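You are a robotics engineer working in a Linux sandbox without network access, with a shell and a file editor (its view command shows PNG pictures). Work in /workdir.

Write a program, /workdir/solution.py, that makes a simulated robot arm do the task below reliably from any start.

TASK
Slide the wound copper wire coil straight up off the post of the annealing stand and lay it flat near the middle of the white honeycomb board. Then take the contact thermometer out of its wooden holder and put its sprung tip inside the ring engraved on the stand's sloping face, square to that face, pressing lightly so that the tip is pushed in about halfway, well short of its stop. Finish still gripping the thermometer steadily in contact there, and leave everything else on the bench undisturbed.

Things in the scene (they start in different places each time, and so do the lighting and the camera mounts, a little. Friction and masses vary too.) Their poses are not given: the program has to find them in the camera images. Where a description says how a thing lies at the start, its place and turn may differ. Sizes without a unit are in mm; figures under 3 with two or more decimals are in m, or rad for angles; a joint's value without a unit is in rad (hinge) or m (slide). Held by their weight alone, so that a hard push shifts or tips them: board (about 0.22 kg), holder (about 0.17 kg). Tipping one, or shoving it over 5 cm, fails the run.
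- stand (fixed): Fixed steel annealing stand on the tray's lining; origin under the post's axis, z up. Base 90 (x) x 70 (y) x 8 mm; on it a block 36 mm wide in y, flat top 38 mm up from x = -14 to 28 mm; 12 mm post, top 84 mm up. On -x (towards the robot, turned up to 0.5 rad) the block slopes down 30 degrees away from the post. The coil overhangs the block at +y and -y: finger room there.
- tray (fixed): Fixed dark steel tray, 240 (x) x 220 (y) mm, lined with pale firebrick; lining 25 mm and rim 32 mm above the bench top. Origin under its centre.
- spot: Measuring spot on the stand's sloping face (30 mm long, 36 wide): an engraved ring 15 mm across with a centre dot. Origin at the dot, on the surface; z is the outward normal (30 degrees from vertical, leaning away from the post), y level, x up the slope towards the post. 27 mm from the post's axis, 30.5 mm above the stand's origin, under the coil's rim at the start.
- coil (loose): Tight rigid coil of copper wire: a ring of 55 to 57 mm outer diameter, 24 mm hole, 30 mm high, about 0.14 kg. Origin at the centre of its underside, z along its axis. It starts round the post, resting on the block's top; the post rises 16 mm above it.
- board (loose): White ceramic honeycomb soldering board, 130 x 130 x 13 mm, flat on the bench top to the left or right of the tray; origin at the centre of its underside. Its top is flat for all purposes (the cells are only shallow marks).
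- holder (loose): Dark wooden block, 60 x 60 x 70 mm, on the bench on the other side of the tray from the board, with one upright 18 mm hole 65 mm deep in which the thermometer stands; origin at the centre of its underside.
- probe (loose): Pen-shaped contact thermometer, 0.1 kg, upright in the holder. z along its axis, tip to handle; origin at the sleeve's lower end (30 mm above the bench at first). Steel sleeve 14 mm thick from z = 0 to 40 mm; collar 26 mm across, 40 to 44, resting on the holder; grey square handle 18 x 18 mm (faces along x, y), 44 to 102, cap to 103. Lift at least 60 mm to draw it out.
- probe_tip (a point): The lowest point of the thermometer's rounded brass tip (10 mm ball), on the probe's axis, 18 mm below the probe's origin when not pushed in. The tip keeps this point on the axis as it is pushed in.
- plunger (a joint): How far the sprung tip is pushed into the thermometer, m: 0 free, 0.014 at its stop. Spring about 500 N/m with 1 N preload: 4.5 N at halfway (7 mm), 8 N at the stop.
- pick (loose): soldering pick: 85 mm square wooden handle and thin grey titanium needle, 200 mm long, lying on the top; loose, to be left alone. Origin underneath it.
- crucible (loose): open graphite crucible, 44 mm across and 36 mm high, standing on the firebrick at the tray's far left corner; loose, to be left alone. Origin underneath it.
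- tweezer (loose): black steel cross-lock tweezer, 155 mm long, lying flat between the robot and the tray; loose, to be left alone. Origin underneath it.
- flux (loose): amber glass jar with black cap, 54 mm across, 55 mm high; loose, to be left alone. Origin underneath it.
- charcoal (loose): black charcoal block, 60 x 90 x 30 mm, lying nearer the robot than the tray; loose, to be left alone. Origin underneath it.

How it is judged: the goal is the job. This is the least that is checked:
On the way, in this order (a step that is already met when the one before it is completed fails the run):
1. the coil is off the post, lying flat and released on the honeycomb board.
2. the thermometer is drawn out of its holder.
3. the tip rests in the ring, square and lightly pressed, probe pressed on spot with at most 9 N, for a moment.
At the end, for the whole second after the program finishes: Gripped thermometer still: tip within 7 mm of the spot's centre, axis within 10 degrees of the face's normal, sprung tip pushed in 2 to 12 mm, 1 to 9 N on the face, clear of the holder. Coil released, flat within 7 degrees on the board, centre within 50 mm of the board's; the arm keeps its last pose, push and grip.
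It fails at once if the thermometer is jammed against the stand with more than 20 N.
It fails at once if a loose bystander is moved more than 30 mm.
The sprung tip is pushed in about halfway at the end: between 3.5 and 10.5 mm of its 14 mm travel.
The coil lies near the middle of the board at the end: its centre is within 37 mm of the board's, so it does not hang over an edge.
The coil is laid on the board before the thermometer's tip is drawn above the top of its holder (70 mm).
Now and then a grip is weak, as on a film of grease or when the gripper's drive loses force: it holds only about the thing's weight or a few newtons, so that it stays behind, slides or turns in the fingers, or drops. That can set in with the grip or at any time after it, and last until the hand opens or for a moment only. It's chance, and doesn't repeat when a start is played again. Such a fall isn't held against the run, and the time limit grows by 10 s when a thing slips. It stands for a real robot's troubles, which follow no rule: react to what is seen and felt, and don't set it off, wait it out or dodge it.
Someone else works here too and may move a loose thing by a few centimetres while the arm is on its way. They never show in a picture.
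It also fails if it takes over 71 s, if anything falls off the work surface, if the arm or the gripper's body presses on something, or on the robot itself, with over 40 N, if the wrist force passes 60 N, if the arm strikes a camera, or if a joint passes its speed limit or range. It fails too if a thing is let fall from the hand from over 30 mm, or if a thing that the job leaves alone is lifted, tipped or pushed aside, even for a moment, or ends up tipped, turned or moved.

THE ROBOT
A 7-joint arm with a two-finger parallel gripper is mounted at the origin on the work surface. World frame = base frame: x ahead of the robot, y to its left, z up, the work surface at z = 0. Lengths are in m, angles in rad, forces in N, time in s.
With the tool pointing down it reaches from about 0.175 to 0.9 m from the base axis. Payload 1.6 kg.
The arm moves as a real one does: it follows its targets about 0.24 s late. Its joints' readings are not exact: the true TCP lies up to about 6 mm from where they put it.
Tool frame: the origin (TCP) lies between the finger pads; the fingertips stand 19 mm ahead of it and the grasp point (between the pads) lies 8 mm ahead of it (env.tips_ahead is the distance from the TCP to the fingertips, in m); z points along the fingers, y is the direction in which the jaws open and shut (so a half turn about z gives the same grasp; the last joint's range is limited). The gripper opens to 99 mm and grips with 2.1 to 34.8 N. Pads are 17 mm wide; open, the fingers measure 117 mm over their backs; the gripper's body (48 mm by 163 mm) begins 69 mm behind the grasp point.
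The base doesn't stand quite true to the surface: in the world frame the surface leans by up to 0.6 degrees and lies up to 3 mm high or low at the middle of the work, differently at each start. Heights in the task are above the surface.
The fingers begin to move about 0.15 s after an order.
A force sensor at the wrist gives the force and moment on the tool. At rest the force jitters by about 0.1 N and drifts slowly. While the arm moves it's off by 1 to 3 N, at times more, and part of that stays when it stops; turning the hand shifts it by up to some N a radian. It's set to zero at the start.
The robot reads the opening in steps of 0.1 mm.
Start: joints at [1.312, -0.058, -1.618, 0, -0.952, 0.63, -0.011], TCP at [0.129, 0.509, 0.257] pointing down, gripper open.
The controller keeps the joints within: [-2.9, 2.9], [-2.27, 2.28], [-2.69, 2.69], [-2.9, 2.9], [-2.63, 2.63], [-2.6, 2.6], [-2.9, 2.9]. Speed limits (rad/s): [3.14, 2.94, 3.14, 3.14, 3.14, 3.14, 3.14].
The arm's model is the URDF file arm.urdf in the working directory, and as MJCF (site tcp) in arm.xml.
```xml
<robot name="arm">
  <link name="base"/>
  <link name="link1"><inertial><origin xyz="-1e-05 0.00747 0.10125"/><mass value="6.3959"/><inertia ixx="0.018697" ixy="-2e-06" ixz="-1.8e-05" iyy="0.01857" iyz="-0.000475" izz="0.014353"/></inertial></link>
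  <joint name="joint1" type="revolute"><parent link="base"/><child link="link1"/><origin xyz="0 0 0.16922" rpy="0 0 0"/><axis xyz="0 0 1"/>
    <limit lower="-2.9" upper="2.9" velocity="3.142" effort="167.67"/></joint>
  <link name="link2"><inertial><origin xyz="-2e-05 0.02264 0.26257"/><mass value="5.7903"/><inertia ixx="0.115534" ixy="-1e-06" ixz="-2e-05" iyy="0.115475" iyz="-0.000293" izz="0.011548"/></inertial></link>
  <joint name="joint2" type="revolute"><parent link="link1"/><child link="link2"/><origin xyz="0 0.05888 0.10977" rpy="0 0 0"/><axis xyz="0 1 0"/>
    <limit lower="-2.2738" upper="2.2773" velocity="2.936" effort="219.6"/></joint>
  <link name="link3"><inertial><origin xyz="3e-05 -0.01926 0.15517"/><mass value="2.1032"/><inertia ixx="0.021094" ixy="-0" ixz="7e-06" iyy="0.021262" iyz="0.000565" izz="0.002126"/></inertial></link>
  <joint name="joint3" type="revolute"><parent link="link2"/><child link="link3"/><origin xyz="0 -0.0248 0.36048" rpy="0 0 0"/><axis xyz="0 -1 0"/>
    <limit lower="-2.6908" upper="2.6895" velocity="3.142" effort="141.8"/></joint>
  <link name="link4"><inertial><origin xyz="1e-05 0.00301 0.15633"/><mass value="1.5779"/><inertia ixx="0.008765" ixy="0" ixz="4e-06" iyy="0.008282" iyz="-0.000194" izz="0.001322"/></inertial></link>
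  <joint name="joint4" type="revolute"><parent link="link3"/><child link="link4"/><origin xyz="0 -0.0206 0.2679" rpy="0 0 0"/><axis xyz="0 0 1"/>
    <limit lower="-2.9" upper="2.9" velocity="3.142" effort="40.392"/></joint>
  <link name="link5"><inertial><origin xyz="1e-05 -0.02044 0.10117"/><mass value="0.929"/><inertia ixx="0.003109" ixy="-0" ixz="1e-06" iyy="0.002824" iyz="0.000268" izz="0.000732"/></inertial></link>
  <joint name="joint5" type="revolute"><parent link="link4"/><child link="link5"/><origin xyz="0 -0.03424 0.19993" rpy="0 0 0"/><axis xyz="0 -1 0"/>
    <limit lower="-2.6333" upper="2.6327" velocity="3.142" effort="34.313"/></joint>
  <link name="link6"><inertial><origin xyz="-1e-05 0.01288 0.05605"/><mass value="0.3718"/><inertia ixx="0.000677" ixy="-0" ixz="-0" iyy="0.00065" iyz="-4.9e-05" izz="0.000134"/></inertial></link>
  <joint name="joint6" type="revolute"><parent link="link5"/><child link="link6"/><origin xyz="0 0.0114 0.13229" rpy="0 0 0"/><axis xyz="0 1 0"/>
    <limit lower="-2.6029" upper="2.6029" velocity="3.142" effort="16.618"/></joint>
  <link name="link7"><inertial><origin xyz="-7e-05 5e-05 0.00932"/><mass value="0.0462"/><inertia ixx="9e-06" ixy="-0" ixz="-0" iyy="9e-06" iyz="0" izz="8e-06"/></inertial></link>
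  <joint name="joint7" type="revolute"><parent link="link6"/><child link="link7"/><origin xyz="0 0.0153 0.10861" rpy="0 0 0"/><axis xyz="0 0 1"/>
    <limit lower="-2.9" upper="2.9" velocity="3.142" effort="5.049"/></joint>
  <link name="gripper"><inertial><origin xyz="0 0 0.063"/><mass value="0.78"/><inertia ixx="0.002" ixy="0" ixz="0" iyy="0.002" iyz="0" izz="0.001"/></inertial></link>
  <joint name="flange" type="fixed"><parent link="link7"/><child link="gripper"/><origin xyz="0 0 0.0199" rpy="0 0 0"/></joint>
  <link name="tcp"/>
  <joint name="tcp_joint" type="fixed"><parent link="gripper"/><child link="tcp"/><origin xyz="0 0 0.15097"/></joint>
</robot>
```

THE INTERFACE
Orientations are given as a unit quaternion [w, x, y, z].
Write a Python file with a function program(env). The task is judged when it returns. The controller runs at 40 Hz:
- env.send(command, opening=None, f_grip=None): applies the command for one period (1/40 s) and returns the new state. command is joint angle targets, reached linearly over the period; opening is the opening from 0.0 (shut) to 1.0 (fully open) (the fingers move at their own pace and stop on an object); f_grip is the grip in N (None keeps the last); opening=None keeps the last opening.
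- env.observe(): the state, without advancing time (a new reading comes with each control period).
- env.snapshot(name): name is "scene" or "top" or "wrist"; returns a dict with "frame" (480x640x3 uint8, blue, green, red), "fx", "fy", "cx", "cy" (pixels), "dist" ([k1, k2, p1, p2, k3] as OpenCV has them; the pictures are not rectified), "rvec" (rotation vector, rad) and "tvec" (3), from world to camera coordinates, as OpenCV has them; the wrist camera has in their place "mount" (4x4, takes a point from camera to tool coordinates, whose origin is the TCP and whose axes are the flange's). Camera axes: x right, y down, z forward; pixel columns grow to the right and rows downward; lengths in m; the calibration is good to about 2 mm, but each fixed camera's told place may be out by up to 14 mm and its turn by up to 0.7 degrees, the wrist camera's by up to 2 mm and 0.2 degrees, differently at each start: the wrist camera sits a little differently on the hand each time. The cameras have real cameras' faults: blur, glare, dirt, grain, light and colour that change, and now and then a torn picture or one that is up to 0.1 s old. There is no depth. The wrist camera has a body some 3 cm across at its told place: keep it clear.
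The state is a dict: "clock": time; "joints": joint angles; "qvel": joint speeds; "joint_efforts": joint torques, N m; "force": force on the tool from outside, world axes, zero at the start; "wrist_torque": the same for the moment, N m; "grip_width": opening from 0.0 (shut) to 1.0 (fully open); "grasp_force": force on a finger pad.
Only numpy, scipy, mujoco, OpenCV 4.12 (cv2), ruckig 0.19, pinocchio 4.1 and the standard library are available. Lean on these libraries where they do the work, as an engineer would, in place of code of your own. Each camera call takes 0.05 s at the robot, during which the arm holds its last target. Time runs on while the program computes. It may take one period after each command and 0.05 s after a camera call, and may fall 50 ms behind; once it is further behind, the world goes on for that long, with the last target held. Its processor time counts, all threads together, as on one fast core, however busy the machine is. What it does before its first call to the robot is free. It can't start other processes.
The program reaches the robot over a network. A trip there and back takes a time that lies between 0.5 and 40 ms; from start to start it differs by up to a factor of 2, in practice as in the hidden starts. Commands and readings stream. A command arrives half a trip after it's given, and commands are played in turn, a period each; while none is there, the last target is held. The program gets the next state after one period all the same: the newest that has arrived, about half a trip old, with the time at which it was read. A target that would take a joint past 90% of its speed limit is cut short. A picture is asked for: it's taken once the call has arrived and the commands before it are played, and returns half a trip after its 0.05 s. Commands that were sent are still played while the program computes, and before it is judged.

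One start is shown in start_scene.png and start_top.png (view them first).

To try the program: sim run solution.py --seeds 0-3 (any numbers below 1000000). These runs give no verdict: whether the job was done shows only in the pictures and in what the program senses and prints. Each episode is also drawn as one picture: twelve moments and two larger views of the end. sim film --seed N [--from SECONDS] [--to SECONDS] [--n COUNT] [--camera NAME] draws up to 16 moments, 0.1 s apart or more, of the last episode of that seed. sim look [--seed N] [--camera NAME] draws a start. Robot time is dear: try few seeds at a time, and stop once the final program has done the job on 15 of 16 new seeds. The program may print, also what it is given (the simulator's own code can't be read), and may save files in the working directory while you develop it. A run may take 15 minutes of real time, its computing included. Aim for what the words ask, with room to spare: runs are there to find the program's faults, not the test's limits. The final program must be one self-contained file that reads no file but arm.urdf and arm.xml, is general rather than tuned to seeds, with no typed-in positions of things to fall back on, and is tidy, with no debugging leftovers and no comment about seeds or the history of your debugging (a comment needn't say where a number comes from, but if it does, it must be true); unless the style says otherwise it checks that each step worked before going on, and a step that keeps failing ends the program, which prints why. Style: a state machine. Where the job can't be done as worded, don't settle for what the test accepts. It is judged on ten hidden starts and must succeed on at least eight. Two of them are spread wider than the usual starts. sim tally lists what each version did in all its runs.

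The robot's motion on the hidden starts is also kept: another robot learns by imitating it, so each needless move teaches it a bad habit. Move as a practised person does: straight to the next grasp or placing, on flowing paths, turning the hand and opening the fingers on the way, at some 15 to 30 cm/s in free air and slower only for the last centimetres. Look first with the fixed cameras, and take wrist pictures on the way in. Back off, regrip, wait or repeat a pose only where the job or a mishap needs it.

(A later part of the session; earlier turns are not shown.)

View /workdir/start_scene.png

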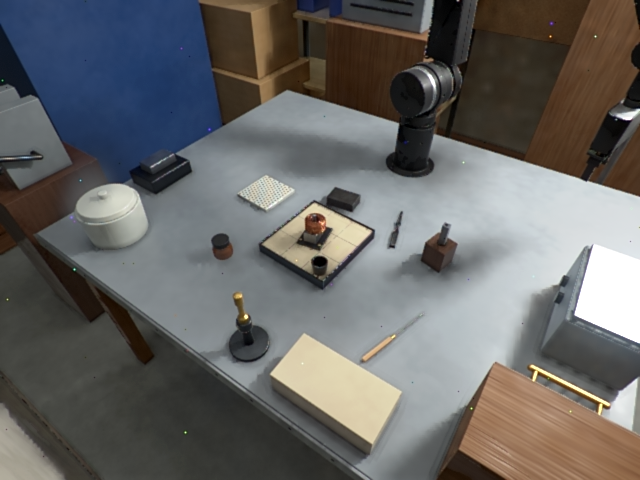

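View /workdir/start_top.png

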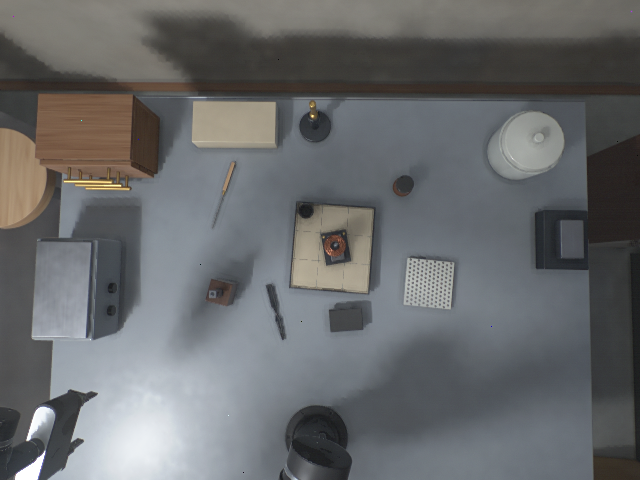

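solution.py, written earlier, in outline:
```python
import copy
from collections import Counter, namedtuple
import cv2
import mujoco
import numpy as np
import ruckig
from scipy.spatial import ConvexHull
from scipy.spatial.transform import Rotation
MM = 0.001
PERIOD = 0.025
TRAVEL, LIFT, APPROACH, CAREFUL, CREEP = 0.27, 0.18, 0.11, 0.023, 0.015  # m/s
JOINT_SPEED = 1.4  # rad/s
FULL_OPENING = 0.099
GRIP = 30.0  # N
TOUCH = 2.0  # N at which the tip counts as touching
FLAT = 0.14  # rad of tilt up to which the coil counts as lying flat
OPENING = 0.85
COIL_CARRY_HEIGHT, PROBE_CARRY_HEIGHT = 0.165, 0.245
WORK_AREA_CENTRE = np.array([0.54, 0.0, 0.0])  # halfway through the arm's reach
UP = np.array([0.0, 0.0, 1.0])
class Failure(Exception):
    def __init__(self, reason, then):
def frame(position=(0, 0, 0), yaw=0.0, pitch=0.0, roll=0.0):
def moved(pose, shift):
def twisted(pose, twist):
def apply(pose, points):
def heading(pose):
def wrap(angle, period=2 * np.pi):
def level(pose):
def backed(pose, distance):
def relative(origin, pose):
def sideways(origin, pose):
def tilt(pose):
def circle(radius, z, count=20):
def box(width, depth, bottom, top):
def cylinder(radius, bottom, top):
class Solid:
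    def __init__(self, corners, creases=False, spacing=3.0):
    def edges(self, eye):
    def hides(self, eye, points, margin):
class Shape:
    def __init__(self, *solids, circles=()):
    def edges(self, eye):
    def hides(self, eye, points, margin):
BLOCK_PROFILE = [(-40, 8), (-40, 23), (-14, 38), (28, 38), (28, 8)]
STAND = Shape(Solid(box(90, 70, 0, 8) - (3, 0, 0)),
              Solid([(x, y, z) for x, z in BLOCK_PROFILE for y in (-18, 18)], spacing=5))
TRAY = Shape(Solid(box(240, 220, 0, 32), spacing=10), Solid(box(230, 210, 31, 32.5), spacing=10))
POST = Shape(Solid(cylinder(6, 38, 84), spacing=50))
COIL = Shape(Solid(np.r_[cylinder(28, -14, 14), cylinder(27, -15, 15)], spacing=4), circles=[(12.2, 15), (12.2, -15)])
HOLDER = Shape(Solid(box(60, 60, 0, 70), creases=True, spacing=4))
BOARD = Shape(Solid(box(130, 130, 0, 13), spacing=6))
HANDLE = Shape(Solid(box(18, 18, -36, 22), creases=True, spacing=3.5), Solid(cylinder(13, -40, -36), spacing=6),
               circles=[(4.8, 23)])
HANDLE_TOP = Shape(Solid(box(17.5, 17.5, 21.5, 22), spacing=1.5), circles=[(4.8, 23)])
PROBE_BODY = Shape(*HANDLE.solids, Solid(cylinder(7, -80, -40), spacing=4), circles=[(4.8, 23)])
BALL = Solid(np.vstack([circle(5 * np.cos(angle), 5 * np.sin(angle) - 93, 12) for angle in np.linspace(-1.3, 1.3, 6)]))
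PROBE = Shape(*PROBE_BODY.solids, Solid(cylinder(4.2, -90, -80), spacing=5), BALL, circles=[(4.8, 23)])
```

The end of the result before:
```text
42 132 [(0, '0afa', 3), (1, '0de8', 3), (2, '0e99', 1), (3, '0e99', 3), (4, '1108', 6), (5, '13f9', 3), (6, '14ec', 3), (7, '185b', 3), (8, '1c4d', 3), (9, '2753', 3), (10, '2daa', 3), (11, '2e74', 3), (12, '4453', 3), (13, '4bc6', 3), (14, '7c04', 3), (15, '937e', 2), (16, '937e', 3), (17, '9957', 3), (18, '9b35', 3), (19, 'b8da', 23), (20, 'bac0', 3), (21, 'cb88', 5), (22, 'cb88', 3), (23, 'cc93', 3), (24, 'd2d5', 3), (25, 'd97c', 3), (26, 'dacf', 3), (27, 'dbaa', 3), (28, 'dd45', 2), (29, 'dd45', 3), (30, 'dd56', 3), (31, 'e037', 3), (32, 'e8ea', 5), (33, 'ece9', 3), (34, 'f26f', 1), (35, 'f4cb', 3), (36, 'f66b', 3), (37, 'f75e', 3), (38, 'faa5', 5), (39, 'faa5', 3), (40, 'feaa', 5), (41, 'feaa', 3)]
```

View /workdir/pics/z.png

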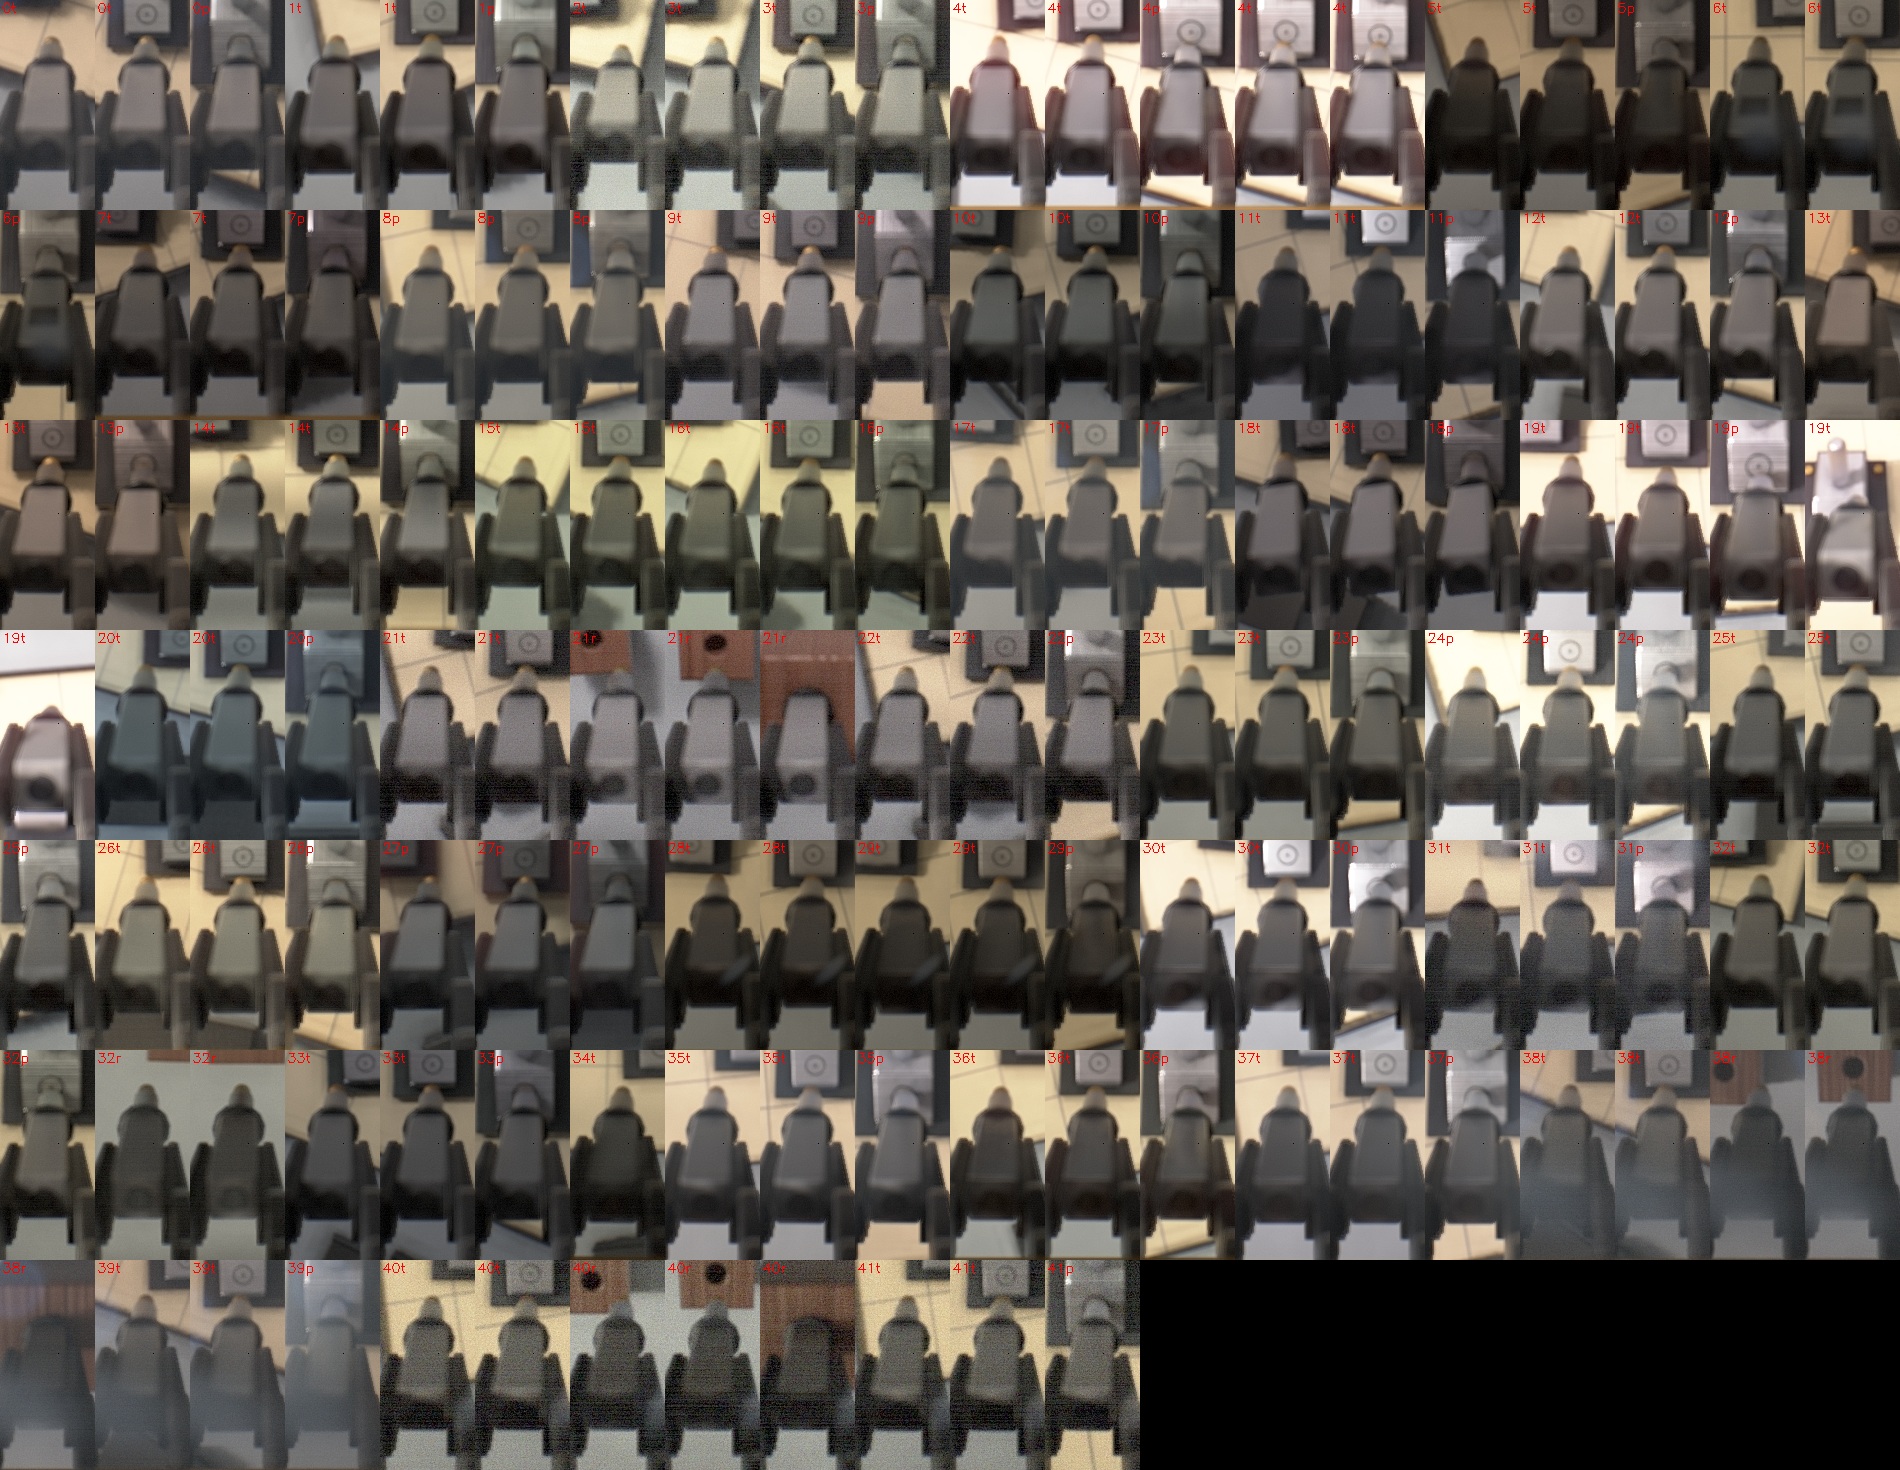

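```bash
cd /workdir && nproc && cat > dev/t15.py <<'E'
import sys,pickle,copy,time,os;sys.path.insert(0,'.');sys.path.insert(0,'dev')
import solution as S,numpy as np,cv2
from solution import *
np.set_printoptions(precision=1,suppress=True,linewidth=200)
G=pickle.load(open('data/held.pkl','rb'))
def view(r):return View(r['shot'],r['pose'],[(getattr(S,a),b) for a,b in r['screens']])
def W(s,w):
    s=copy.deepcopy(s);s.samples[:,3:6]*=w;return s
def shapes(wh=1,wc=1,wt=1,top=False):
    h=Solid(box(18,18,-36,22),creases=True,spacing=3.5)
    if not top:
        k=(h.samples[:,2]>.0215);h.samples[k,12]=0
    b=[W(h,wh),W(Solid(cylinder(13,-40,-36),spacing=6),wc),W(Solid(cylinder(7,-80,-40),spacing=4),wt)]
    c=[(4.8,23)] if top else []
    return Shape(*b,W(Solid(cylinder(4.2,-90,-80),spacing=5),wt),W(BALL,wt),circles=c),Shape(*b,circles=c)
D=[]
for k,(t,R) in enumerate(G):
    if k in(19,2):continue
    R=R[:4] if k in(21,38,40) else R
    D.append((k,[(view(r),r['screens'][0][1],r['state']=='press' and not(k==24 and i<2)) for i,r in enumerate(R)]))
if not os.path.exists('data/truth.pkl'):
    T={};P,B=shapes(1,1,2)
    for k,R in D:
        best=[]
        for x in np.arange(-3,3.1,.75):
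          for z in range(-5,6):
            for p in (-1,0,1):
              sc=0
              for v,hand,pr in R:
                  sc+=v.scan(B if pr else P,[hand@frame((x*MM,0,z*MM),pitch=np.radians(p))],twist_grid(y=np.arange(-2,2.1,.5)),shrink=1)[0][0]
              best.append((sc/len(R)-.5*x*x-.2*z*z-2*p*p,x,z,p))
        _,x,z,p=max(best);T[k]=frame((x*MM,0,z*MM),pitch=np.radians(p));print(k,x,z,p,end=' | ',flush=True)
    pickle.dump(T,open('data/truth.pkl','wb'))
T=pickle.load(open('data/truth.pkl','rb'))
def err(h,t):
    d=apply(h,TIP)-apply(t,TIP);return (d[0]-.34*d[2])*1e3,np.degrees(coordinates(h)[4]-coordinates(t)[4]),(h-t)[2,3]*1e3
OFF=[(-8,0),(-15,0),(-22,0),(0,4),(0,8),(-8,14),(0,25),(6,-5)]
def bench(name,est,P,B,shift=True):
    E=[];bad=[]
    for k,R in D:
        h=np.eye(4)
        for i,(v,hand,pr) in enumerate(R):
            p,m=est(v,B if pr else P,hand,hand@h,2);h=relative(hand,p);e=err(h,T[k]);E.append((*e,m))
            if abs(e[0])>1.8 or abs(e[1])>2.5:bad.append((k,i,*[round(float(a),1) for a in e]))
    E=np.array(E);o=[]
    for z,a in OFF*shift:
        ok=[]
        for k,R in D:
            v,hand,pr=R[min(1,len(R)-1)];g=hand@T[k]@np.linalg.inv(frame((0,0,z*MM),pitch=np.radians(a)))
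            e=err(relative(hand,est(v,P,g,g,2)[0]),T[k]);ok.append(abs(e[0])<2.5 and abs(e[1])<4)
        o.append(int(sum(ok)))
    return f'{name}: rms {np.sqrt((E[:,:3]**2).mean(0))} max {np.abs(E[:,:3]).max(0)} minmatch {E[:,3].min():.2f} found {o}/{len(D)} bad {bad}'
if __name__=='__main__':
    print(bench('old',locate_held_probe,PROBE,PROBE_BODY))
    for a in[(1,1,1),(1,1,2),(1,1.5,3)]:print(bench(str(a),locate_held_probe,*shapes(*a)))
E
time python dev/t15.py
```

```text
4
0 -0.75 -2 0 | 1 0.75 2 0 | 3 -1.5 -2 0 | 4 -3.0 -2 0 | 5 -1.5 -1 0 | 6 -3.0 -2 -1 | 7 0.0 -3 1 | 8 -0.75 -1 0 | 9 -0.75 -1 1 | 10 -0.75 5 -1 | 11 -1.5 -1 0 | 12 0.0 -2 0 | 13 -1.5 -1 1 | 14 -0.75 -4 0 | 15 -1.5 -5 0 | 16 -2.25 -3 1 | 17 -1.5 -5 0 | 18 -1.5 -2 -1 | 20 -1.5 -3 0 | 21 -0.75 0 0 | 22 -1.5 -2 0 | 23 -1.5 -3 0 | 24 -1.5 0 0 | 25 -0.75 -2 0 | 26 -0.75 0 1 | 27 0.0 -1 1 | 28 -1.5 -5 0 | 29 -0.75 0 1 | 30 -0.75 4 -1 | 31 -2.25 -2 0 | 32 -0.75 -3 -1 | 33 -1.5 -3 0 | 34 -2.25 -3 -1 | 35 -0.75 0 0 | 36 0.0 5 -1 | 37 -0.75 0 0 | 38 -2.25 -5 -1 | 39 -0.75 -1 0 | 40 -1.5 -3 0 | 41 -1.5 -3 0 | old: rms [2.8 2.6 3.4] max [13.2 12.2 12.7] minmatch 0.46 found [36, 34, 35, 21, 35, 30, 36, 38]/40 bad [(4, 2, -2.2, 1.3, 1.2), (4, 3, -2.6, 1.6, 1.1), (4, 4, -2.7, 1.6, 1.0), (4, 5, -3.0, 1.5, 0.6), (5, 2, -2.2, 1.1, -0.4), (11, 2, -2.0, 1.1, 0.6), (12, 1, -2.5, 1.4, 1.3), (12, 2, -2.9, 1.6, 1.1), (13, 2, -2.0, 0.7, -0.1), (16, 0, 1.8, -2.0, 3.9), (16, 1, 1.9, -2.2, 3.2), (17, 2, -3.1, 1.3, -0.6), (23, 2, -2.1, 1.3, 1.7), (25, 0, 3.2, -3.2, 2.0), (25, 1, 3.0, -3.3, 1.7), (25, 2, 3.0, -3.7, 1.8), (30, 1, -2.0, 2.1, -4.2), (30, 2, -2.3, 1.7, -3.9), (32, 2, 11.5, -11.4, 10.8), (32, 3, 11.9, -11.8, 10.9), (32, 4, 12.3, -12.0, 10.9), (36, 2, -1.9, 1.4, -5.3), (38, 0, -2.0, 1.2, 4.6), (38, 1, -1.9, 1.7, 3.8), (38, 2, -2.3, 1.9, 3.7), (38, 3, -2.2, 1.9, 3.6), (39, 2, -1.9, 1.3, 0.2), (40, 0, 2.7, -2.9, 5.8), (40, 2, 11.9, -11.6, 12.1), (40, 3, 13.2, -12.2, 12.7)]
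(1, 1, 1): rms [1.6 1.4 2.7] max [ 5.3  5.4 10.5] minmatch 0.49 found [38, 32, 25, 35, 35, 27, 37, 32]/40 bad [(0, 2, -1.9, 1.4, 1.3), (3, 2, -2.8, 1.5, 1.0), (4, 2, -2.1, 1.4, 1.6), (4, 3, -2.7, 1.7, 1.5), (4, 4, -2.8, 1.8, 1.5), (4, 5, -3.2, 1.9, 1.5), (5, 2, -2.6, 1.5, 0.8), (6, 2, -2.6, 2.0, 2.3), (10, 2, -2.1, 2.3, -5.4), (11, 2, -1.9, 1.1, 0.6), (12, 1, -2.6, 1.4, 1.3), (12, 2, 5.3, -5.4, 4.7), (13, 2, -1.9, 0.9, -0.2), (14, 1, 2.8, -3.6, 4.4), (14, 2, 2.9, -3.4, 4.7), (17, 2, -2.1, 0.6, 4.8), (30, 1, -2.2, 2.5, -4.9), (30, 2, -3.2, 2.8, -5.7), (31, 2, -2.0, 1.4, 0.8), (32, 0, -2.8, 2.1, 2.2), (32, 1, -3.2, 2.3, 2.1), (32, 2, -3.5, 2.5, 1.9), (32, 3, -2.6, 2.0, 2.1), (32, 4, -2.8, 2.0, 2.3), (33, 2, -1.8, 1.4, 1.7), (35, 2, -2.2, 1.3, -0.3), (36, 1, -2.4, 2.5, -6.0), (36, 2, -3.8, 3.2, -6.3), (38, 3, 2.1, -2.5, 3.4), (39, 0, 1.9, -2.5, 0.8), (39, 1, 2.0, -2.5, 0.6), (40, 1, -2.2, 1.6, 2.1), (40, 2, -1.9, 1.5, 2.5)]
(1, 1, 2): rms [1.4 1.3 2.6] max [ 5.6  5.4 11.6] minmatch 0.44 found [38, 27, 24, 27, 31, 27, 35, 34]/40 bad [(4, 2, -2.0, 1.4, 1.7), (4, 3, -2.6, 1.7, 1.5), (4, 4, -2.7, 1.7, 1.5), (4, 5, -3.0, 1.7, 1.6), (5, 2, 4.9, -4.7, 11.6), (6, 2, -2.1, 1.6, 1.6), (9, 1, 3.5, -3.6, 2.7), (9, 2, 2.3, -3.1, 2.1), (10, 0, 3.0, -2.1, -2.7), (10, 1, 2.9, -2.2, -2.5), (10, 2, 3.1, -2.2, -2.8), (12, 2, -2.3, 1.3, 0.9), (14, 1, 2.8, -3.6, 4.4), (14, 2, 2.5, -3.1, 4.5), (17, 2, -3.1, 1.3, -0.6), (30, 1, -2.1, 2.4, -5.0), (30, 2, -3.2, 2.8, -5.7), (31, 2, -1.8, 1.3, 0.7), (32, 2, -3.2, 2.1, 1.3), (36, 2, 5.6, -5.4, 3.0), (38, 3, -2.2, 2.0, 4.1)]
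(1, 1.5, 3): rms [1.8 1.6 2.8] max [ 8.8  7.6 11.7] minmatch 0.49 found [38, 23, 22, 24, 30, 25, 31, 31]/40 bad [(0, 2, 6.4, -5.8, 3.9), (4, 2, -2.1, 1.3, 1.5), (4, 3, -2.6, 1.6, 1.4), (4, 4, -2.7, 1.7, 1.3), (4, 5, -2.9, 1.6, 1.3), (5, 2, 4.9, -4.7, 11.7), (6, 2, -2.3, 1.6, 1.4), (9, 1, 3.4, -3.6, 2.6), (9, 2, 2.2, -3.0, 2.0), (10, 0, 3.0, -2.1, -2.7), (10, 1, 2.9, -2.1, -2.5), (10, 2, 1.9, -1.5, -3.0), (12, 2, -2.3, 1.3, 0.8), (14, 1, 2.8, -3.6, 4.4), (14, 2, 2.0, -2.9, 4.7), (17, 2, -2.0, 0.4, 4.8), (24, 2, 8.8, -7.6, 5.2), (26, 1, 4.3, -4.2, 1.7), (26, 2, 5.4, -4.6, 1.8), (30, 1, -2.0, 2.2, -5.5), (30, 2, -3.0, 2.6, -6.3), (32, 2, -3.3, 2.1, 1.1), (36, 2, 5.5, -5.3, 3.1)]

real	1m37.277s
user	2m16.891s
sys	0m0.276s
```

```bash
cd /workdir && cat > dev/t16.py <<'E'
from t15 import *
from multiprocessing import Pool
def make(margin,pen,keep,thr,soft):
    def est(view,shape,gripped,last,play):
        def merit(r):return r[0]-pen*r[1]
        last=view.scan(shape,[last],twist_grid(y=np.arange(-3,3.1,.5)),shrink=1)[0][2]
        gripped=gripped@frame((0,relative(gripped,last)[1,3],0))
        poses=[gripped@frame(pitch=p) for p in np.arange(-.24,.62,.12)]
        rough=view.scan(shape,poses,twist_grid(x=np.arange(-play,play+1,2),z=np.arange(-26,27,2),about_y=np.arange(-3,4)))
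        nud=twist_grid(x=np.arange(-1.5,1.6,.75),z=np.arange(-3,4),about_y=np.arange(-1,1.1,.5))
        fine=view.scan(shape,[last]+[p for *_,p in sorted(rough,key=merit)[-keep:]],nud,shrink=1)
        best=max(fine,key=merit)
        ends=[view.project(apply(p,[TIP,22*MM*UP]))[0] for p in(fine[0][2],best[2])]
        if merit(best)<margin*merit(fine[0]) or np.abs(ends[0]-ends[1]).max()<thr:
            return view.fit(shape,last if soft else fine[0][2],GRIPPED)
        return view.fit(shape,best[2],GRIPPED)
    def anchored(view,shape,gripped,last,play):
        r=relative(gripped,last)
        return est(view,shape,gripped,gripped if tilt(r)<.045 and np.linalg.norm(r[:3,3])<.006 else last,play)
    return anchored
def job(a):return bench(str(a),make(*a[1:]),*shapes(*a[0]))
A=[((1,1,1),1.1,.1,3,3.5,1),((1,1,1),1.1,.1,3,3.5,0),((1,1,1.5),1.1,.1,3,3.5,1),((1,1,1.5),1.1,.2,3,3.5,1),((1,1,2),1.1,.2,3,3.5,0),((1,1,2),1.15,.25,3,3.5,1),((1,1,1,True),1.15,.2,3,3.5,1),((1,1,2,True),1.1,.2,3,3.5,1)]
with Pool(4) as p:
    for o in p.imap(job,A):print(o)
E
time python dev/t16.py
```

```text
((1, 1, 1), 1.1, 0.1, 3, 3.5, 1): rms [1.6 1.4 2.9] max [ 9.2  8.7 11.5] minmatch 0.44 found [34, 28, 27, 27, 36, 33, 34, 35]/40 bad [(0, 1, -3.4, 2.5, 3.8), (4, 3, 2.1, -0.4, 3.0), (4, 4, 2.2, -0.4, 3.0), (4, 5, -5.0, 3.2, 3.7), (6, 2, -2.0, 1.8, 2.9), (12, 2, -2.1, 1.2, 0.9), (13, 2, -4.7, 2.7, 1.2), (16, 0, 2.9, -1.0, 2.9), (16, 1, 2.3, -0.6, 2.8), (16, 2, 2.7, -0.8, 2.8), (17, 2, -2.1, 0.7, 5.3), (20, 2, 9.2, -8.7, 9.5), (30, 2, -1.9, 1.9, -3.8), (31, 2, -3.6, 2.6, 2.2), (32, 0, -2.7, 1.9, 1.9), (32, 1, -2.4, 1.8, 1.7), (32, 2, -3.1, 2.1, 1.6), (32, 4, -1.8, 1.5, 2.1), (36, 2, 4.7, -4.5, -0.1), (38, 0, 1.8, -2.4, 3.3)]
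((1, 1, 1), 1.1, 0.1, 3, 3.5, 0): rms [1.8 1.4 2.6] max [ 9.2  8.7 11.5] minmatch 0.52 found [35, 29, 27, 31, 36, 33, 34, 35]/40 bad [(0, 1, -3.4, 2.5, 3.8), (0, 2, -2.1, 1.1, -0.9), (1, 2, -1.8, 1.1, 0.3), (3, 2, -2.6, 1.3, 0.8), (4, 2, -2.2, 1.5, 1.9), (4, 3, -2.5, 1.8, 2.5), (4, 4, -2.5, 1.7, 2.1), (4, 5, -5.0, 3.2, 3.7), (5, 2, -2.4, 1.3, 0.0), (6, 2, -2.8, 2.0, 2.0), (10, 2, -1.8, 1.5, -2.1), (11, 2, -1.9, 0.9, -0.0), (12, 2, -2.3, 1.0, -0.8), (13, 2, -4.7, 2.7, 1.2), (14, 2, -2.1, 1.2, 1.3), (15, 0, -2.0, 1.3, 1.9), (15, 1, -2.3, 1.5, 1.7), (17, 0, -2.0, 1.4, 2.9), (17, 1, -2.7, 1.5, 2.0), (17, 2, -3.3, 1.8, 1.2), (20, 2, 9.2, -8.7, 9.5), (30, 0, -2.0, 1.9, -6.8), (30, 1, -2.0, 2.0, -6.9), (30, 2, -2.3, 1.8, -2.3), (31, 2, -3.6, 2.6, 2.2), (32, 0, -1.8, 1.1, -0.2), (32, 1, -2.2, 1.4, -0.0), (32, 2, -3.2, 2.1, 0.8), (35, 1, -2.1, 1.4, 0.8), (36, 0, -1.9, 2.0, -7.1), (36, 1, -2.4, 2.3, -7.0), (36, 2, 4.7, -4.5, -0.1), (37, 2, -1.9, 0.9, -0.9), (38, 0, 1.8, -2.4, 3.3), (38, 1, 2.6, -3.1, 4.9), (38, 3, 3.0, -3.3, 4.6)]
((1, 1, 1.5), 1.1, 0.1, 3, 3.5, 1): rms [1.7 1.5 3.1] max [ 8.6  8.4 11.8] minmatch 0.41 found [33, 28, 27, 25, 37, 31, 34, 36]/40 bad [(4, 1, 2.3, -0.5, 3.0), (4, 3, 2.1, -0.4, 3.0), (4, 5, -4.5, 2.6, 2.3), (5, 2, 4.9, -4.7, 11.8), (6, 2, -2.0, 1.8, 2.9), (9, 1, 3.6, -3.8, 1.5), (9, 2, 2.5, -3.2, 1.5), (10, 2, -1.8, 2.2, -5.1), (12, 2, -2.1, 1.2, 0.9), (13, 2, -4.8, 2.7, 1.2), (14, 1, 2.4, -3.0, 5.7), (14, 2, 1.9, -2.7, 5.6), (16, 0, 3.0, -1.0, 2.9), (16, 1, 2.4, -0.7, 2.8), (16, 2, 2.6, -0.8, 2.8), (17, 2, -2.3, 0.8, 5.3), (20, 2, 8.6, -8.4, 9.6), (26, 1, 2.7, -1.2, -0.0), (31, 2, -3.6, 2.6, 2.2), (32, 0, -2.5, 1.8, 1.9), (32, 2, -3.1, 2.1, 1.6), (36, 2, 4.8, -4.5, -0.1), (38, 0, 1.9, -2.5, 3.3), (38, 3, 1.9, -2.3, 3.0)]
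((1, 1, 1.5), 1.1, 0.2, 3, 3.5, 1): rms [3.2 2.6 4.5] max [16.6 13.2 24. ] minmatch 0.45 found [33, 30, 29, 28, 36, 30, 33, 36]/40 bad [(4, 1, 2.3, -0.5, 3.0), (4, 3, 2.1, -0.4, 3.0), (4, 5, -4.5, 2.6, 2.3), (5, 2, -16.5, 13.2, -18.5), (6, 2, -2.0, 1.8, 2.9), (9, 1, 3.6, -3.8, 1.5), (9, 2, -16.6, 12.8, -21.2), (10, 2, -1.8, 2.2, -5.1), (12, 2, -2.1, 1.2, 0.9), (13, 2, -4.8, 2.7, 1.2), (14, 2, -16.0, 12.5, -24.0), (16, 0, 3.0, -1.0, 2.9), (16, 1, 2.4, -0.7, 2.8), (16, 2, -14.2, 11.2, -12.1), (17, 2, -2.3, 0.8, 5.3), (20, 2, 8.6, -8.4, 9.6), (26, 1, 2.7, -1.2, -0.0), (31, 2, -3.6, 2.6, 2.2), (32, 0, -2.5, 1.8, 1.9), (32, 2, -3.1, 2.1, 1.6), (36, 2, 4.8, -4.5, -0.1), (38, 0, 1.9, -2.5, 3.3)]
((1, 1, 2), 1.1, 0.2, 3, 3.5, 0): rms [4.1 3.2 5. ] max [17.  13.2 24. ] minmatch 0.50 found [34, 26, 27, 28, 34, 29, 30, 35]/40 bad [(0, 2, -2.4, 1.4, -0.0), (3, 2, -2.8, 1.4, 0.7), (4, 1, 2.4, -0.9, 1.7), (4, 2, -2.0, 1.4, 2.0), (4, 3, -2.5, 1.8, 2.5), (4, 4, -17.0, 11.7, -17.2), (4, 5, -2.6, 1.2, -0.1), (5, 2, -16.5, 13.2, -18.5), (6, 2, -2.8, 2.0, 2.0), (9, 1, 3.4, -3.7, 2.6), (9, 2, -16.6, 12.8, -21.2), (12, 2, -2.0, 0.8, -0.9), (13, 0, -16.2, 12.9, -18.4), (13, 2, -4.1, 2.3, 1.1), (14, 1, 1.9, -2.1, 8.8), (14, 2, -16.0, 12.5, -24.0), (16, 2, -14.3, 11.2, -12.1), (17, 1, -2.0, 1.2, 2.0), (17, 2, -3.3, 1.7, 1.2), (18, 1, 2.8, -2.7, -0.2), (20, 2, 8.6, -8.3, 9.6), (21, 0, 2.7, -2.9, 3.5), (21, 1, 2.1, -2.5, 2.9), (24, 2, -13.6, 11.0, -13.9), (26, 1, 3.2, -3.2, 4.0), (30, 1, -1.8, 1.9, -6.9), (30, 2, -2.0, 1.5, -3.8), (31, 2, -3.5, 2.5, 2.1), (32, 2, -3.2, 2.1, 0.8), (36, 2, 4.9, -4.6, -0.1), (38, 0, 2.0, -2.5, 3.3)]
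((1, 1, 2), 1.15, 0.25, 3, 3.5, 1): rms [6.  4.8 7.3] max [18.6 14.2 29. ] minmatch 0.43 found [35, 27, 28, 25, 35, 29, 27, 34]/40 bad [(3, 2, -18.3, 14.0, -17.4), (4, 1, 2.3, -0.5, 3.0), (4, 2, 1.9, -0.3, 2.9), (4, 3, 1.9, -0.3, 3.0), (4, 4, -17.0, 11.7, -17.2), (4, 5, -2.6, 1.2, -0.1), (5, 2, -16.5, 13.2, -18.5), (6, 1, -16.9, 13.9, -15.3), (6, 2, -17.0, 14.0, -15.4), (9, 1, 3.6, -3.8, 1.9), (9, 2, -16.6, 12.9, -21.2), (10, 0, -16.5, 14.1, -27.3), (10, 1, 2.7, -1.9, -1.4), (10, 2, 2.2, -1.6, -1.8), (11, 1, 1.9, -0.7, 1.5), (12, 2, -2.1, 1.2, 0.9), (13, 0, -16.2, 12.9, -18.4), (13, 1, -16.4, 13.1, -18.6), (13, 2, -18.6, 14.2, -18.7), (14, 1, 1.9, -2.1, 8.8), (14, 2, -16.0, 12.5, -24.0), (16, 0, 3.0, -1.0, 2.9), (16, 1, 2.3, -0.6, 2.8), (16, 2, -14.3, 11.2, -12.1), (17, 2, -2.4, 0.9, 5.2), (24, 2, -13.6, 11.0, -13.9), (26, 1, 3.2, -3.2, 4.0), (31, 2, -16.0, 12.7, -12.5), (32, 2, -3.1, 2.1, 1.6), (36, 2, -17.2, 14.1, -29.0), (37, 2, -16.1, 12.8, -20.1), (38, 0, 2.0, -2.6, 3.7)]
((1, 1, 1, True), 1.15, 0.2, 3, 3.5, 1): rms [2.9 2.3 4. ] max [16.6 12.4 23.9] minmatch 0.37 found [38, 32, 36, 17, 34, 32, 34, 37]/40 bad [(4, 1, 2.0, -0.4, 3.0), (4, 3, 2.7, -0.2, 2.1), (4, 4, 3.3, -0.5, 2.0), (4, 5, -4.2, 2.0, 0.1), (6, 2, -2.2, 1.9, 2.9), (12, 2, -2.0, 0.9, 1.3), (13, 2, 2.8, -1.1, 1.1), (16, 1, 2.0, -0.4, 2.8), (16, 2, 2.6, -0.7, 2.8), (17, 2, -2.1, 0.7, 5.3), (29, 0, -15.8, 12.4, -18.4), (29, 1, 2.8, -3.1, 1.7), (29, 2, 2.6, -1.3, 0.3), (30, 2, -2.0, 2.0, -3.7), (31, 2, -3.7, 2.6, 2.2), (32, 2, -2.2, 0.6, -4.0), (36, 2, -2.3, 1.9, -4.7), (38, 0, -16.6, 12.3, -23.9), (38, 2, -2.0, 1.3, 5.0), (38, 3, -2.1, 1.9, 4.1), (40, 2, 12.1, -11.7, 12.1), (40, 3, -12.3, 10.9, -8.4)]
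((1, 1, 2, True), 1.1, 0.2, 3, 3.5, 1): rms [2.  1.6 3.1] max [15.8 12.4 18.4] minmatch 0.37 found [38, 27, 35, 19, 33, 27, 33, 35]/40 bad [(3, 1, 2.7, -2.7, 0.2), (3, 2, -1.9, 0.6, -1.1), (4, 1, 2.4, -0.5, 3.0), (4, 2, 1.9, -0.2, 2.9), (4, 3, 2.3, -0.0, 2.2), (4, 5, -2.7, 1.2, -0.1), (6, 2, -2.3, 2.0, 3.0), (10, 2, -1.9, 2.2, -5.2), (11, 1, 1.9, -0.7, 1.5), (12, 2, -2.0, 0.9, 1.4), (13, 2, 3.2, -1.3, 1.0), (14, 1, 2.7, -3.6, 3.7), (16, 1, 2.3, -0.6, 2.8), (16, 2, 2.5, -0.6, 2.8), (18, 1, 2.7, -2.2, 0.5), (26, 1, 2.6, -1.1, 0.1), (29, 0, -15.8, 12.4, -18.4), (29, 1, 3.1, -3.4, 0.7), (31, 2, -3.6, 2.6, 2.2), (32, 2, -2.4, 0.7, -4.0), (36, 2, 5.8, -5.7, 2.6), (38, 3, -1.9, 1.8, 4.1)]

real	0m49.226s
user	3m12.167s
sys	0m0.367s
```

```bash
cd /workdir && cat > dev/t17.py <<'E'
import t15
from t15 import *
from multiprocessing import Pool
exec(open('dev/t16.py').read().split('def job')[0].split('Pool\n')[1])
def dirs(floor,loc):
    def directions(self, corner, size, shrink):
        window = self.smooth[corner[1]:corner[1] + size[1] * shrink, corner[0]:corner[0] + size[0] * shrink]
        window = 60*np.log(cv2.resize(window, tuple(map(int, size)), interpolation=cv2.INTER_AREA)+15)
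        gx, gy = cv2.Sobel(window, -1, 1, 0, ksize=1), cv2.Sobel(window, -1, 0, 1, ksize=1)
        xx, yy, xy = (cv2.GaussianBlur(cv2.transform(product, np.ones((1, 3))), (3, 3), 0.7) for product in (gx * gx, gy * gy, gx * gy))
        total = xx + yy
        total += loc * cv2.blur(total, (9, 9)) + 4 * np.percentile(total[::3, ::3], 30) + floor * shrink ** 2
        return cv2.merge([(xx - yy) / total, 2 * xy / total])
    return directions
def sh(ws,wr,wc,wt):
    P,B=shapes(1,wc,wt)
    for s in(P,B):
        h=s.solids[0].samples;side=np.abs(h[:,5])>1e-4
        h[side,3:6]*=ws;h[h[:,2]>.0215,3:6]*=np.where(np.abs(h[h[:,2]>.0215,4:5])>1e-4,wr,ws)
    return P,B
def job(a):
    View.directions=dirs(*a[0]);return bench(str(a),make(*a[2:]),*sh(*a[1]))
if __name__=='__main__':
  A=[(d,w,1.15,.05,3,3.5,0) for d in((8,.5),(150,.5),(150,0),(600,0)) for w in((1,1,1,1),(.25,1.5,1,1.5))]
  with Pool(4) as p:
    for o in p.imap(job,A):print(o[:o.index('bad')],[b for b in eval(o[o.index('bad')+4:]) if abs(b[2])>3])
E
time python dev/t17.py
```

```text
((8, 0.5), (1, 1, 1, 1), 1.15, 0.05, 3, 3.5, 0): rms [1.6 1.1 2.3] max [4.7 2.7 8.2] minmatch 0.34 found [36, 28, 25, 21, 35, 30, 36, 33]/40  [(13, 2, -4.7, 2.7, 1.2), (17, 2, -3.3, 1.8, 1.2), (29, 2, -3.3, 1.5, -0.4), (31, 2, -3.6, 2.6, 2.2), (32, 1, -3.1, 2.2, 2.0), (32, 2, -3.2, 2.0, 0.4), (36, 2, -3.1, 2.4, -8.2)]
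((8, 0.5), (0.25, 1.5, 1, 1.5), 1.15, 0.05, 3, 3.5, 0): rms [1.4 1.  2.5] max [4.4 2.7 8.1] minmatch 0.55 found [39, 22, 17, 34, 31, 21, 24, 35]/40  [(4, 5, -3.9, 2.6, 3.3), (5, 2, 3.8, -1.2, 3.2), (17, 2, -4.4, 2.7, 3.3), (32, 2, -3.2, 2.0, 0.4), (36, 2, -3.1, 2.4, -8.1)]
((150, 0.5), (1, 1, 1, 1), 1.15, 0.05, 3, 3.5, 0): rms [1.7 1.2 2.4] max [5.4 5.  8. ] minmatch 0.42 found [37, 26, 24, 25, 37, 25, 35, 32]/40  [(0, 2, -4.7, 3.4, 4.1), (4, 5, -4.7, 2.8, 2.4), (13, 2, -4.7, 2.7, 1.2), (17, 2, -3.4, 1.9, 1.7), (29, 2, -3.3, 1.5, -0.4), (31, 2, -3.6, 2.6, 2.2), (32, 1, -3.1, 2.2, 2.0), (32, 2, -3.2, 2.0, 0.4), (36, 2, 5.4, -5.0, 4.0)]
((150, 0.5), (0.25, 1.5, 1, 1.5), 1.15, 0.05, 3, 3.5, 0): rms [1.3 0.9 2.4] max [3.4 2.4 8.1] minmatch 0.54 found [39, 29, 9, 35, 35, 22, 22, 34]/40  [(4, 5, -3.2, 1.7, 1.1), (13, 2, -3.1, 1.3, -1.6), (17, 2, -3.4, 1.7, 0.5), (32, 2, -3.2, 2.0, 0.4), (36, 2, -3.1, 2.4, -8.1)]
((150, 0), (1, 1, 1, 1), 1.15, 0.05, 3, 3.5, 0): rms [1.7 1.2 2.3] max [5.4 5.  8. ] minmatch 0.44 found [36, 27, 24, 20, 37, 27, 34, 31]/40  [(0, 2, -4.0, 2.6, 2.2), (4, 5, -4.7, 2.8, 2.4), (13, 2, -4.7, 2.7, 1.2), (17, 2, -3.4, 1.9, 1.7), (31, 2, -3.6, 2.6, 2.2), (32, 1, -3.1, 2.2, 2.0), (32, 2, -3.2, 2.0, 0.4), (36, 2, 5.4, -5.0, 4.0)]
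((150, 0), (0.25, 1.5, 1, 1.5), 1.15, 0.05, 3, 3.5, 0): rms [1.3 0.9 2.4] max [3.8 2.6 8.3] minmatch 0.54 found [39, 27, 16, 35, 35, 24, 24, 33]/40  [(4, 5, -3.2, 1.6, 0.2), (5, 2, 3.8, -1.2, 3.2), (17, 2, -3.4, 1.9, 1.7), (32, 2, -3.3, 2.2, 0.9), (36, 2, -3.1, 2.4, -8.1)]
((600, 0), (1, 1, 1, 1), 1.15, 0.05, 3, 3.5, 0): rms [2.3 1.5 2.5] max [16.   9.4  8. ] minmatch 0.44 found [34, 26, 24, 22, 34, 25, 31, 31]/40  [(0, 2, -4.7, 3.4, 4.1), (4, 2, -4.1, 3.1, 4.6), (4, 4, -16.0, 9.4, 7.5), (4, 5, -3.2, 1.6, 0.1), (5, 2, -3.2, 1.8, -0.0), (13, 2, -4.8, 2.9, 2.1), (17, 2, -3.4, 1.9, 1.7), (29, 2, -3.3, 1.5, -0.4), (31, 2, -3.6, 2.6, 2.2), (32, 1, -3.1, 2.2, 2.0), (32, 2, -3.3, 2.0, 0.4), (36, 2, -5.3, 4.3, -4.4), (39, 0, 3.3, -3.6, 0.2), (39, 2, 4.3, -4.1, 5.2)]
((600, 0), (0.25, 1.5, 1, 1.5), 1.15, 0.05, 3, 3.5, 0): rms [2.3 1.5 2.6] max [16.1  9.6  8.3] minmatch 0.49 found [36, 27, 7, 36, 36, 17, 21, 34]/40  [(4, 4, -16.1, 9.6, 8.3), (4, 5, -14.4, 8.4, 6.6), (13, 2, -3.1, 1.3, -1.6), (31, 2, 3.8, -1.0, 3.0), (32, 2, -3.2, 2.0, 0.4), (36, 2, -3.1, 2.4, -8.1)]

real	0m50.683s
user	3m16.625s
sys	0m0.361s
```

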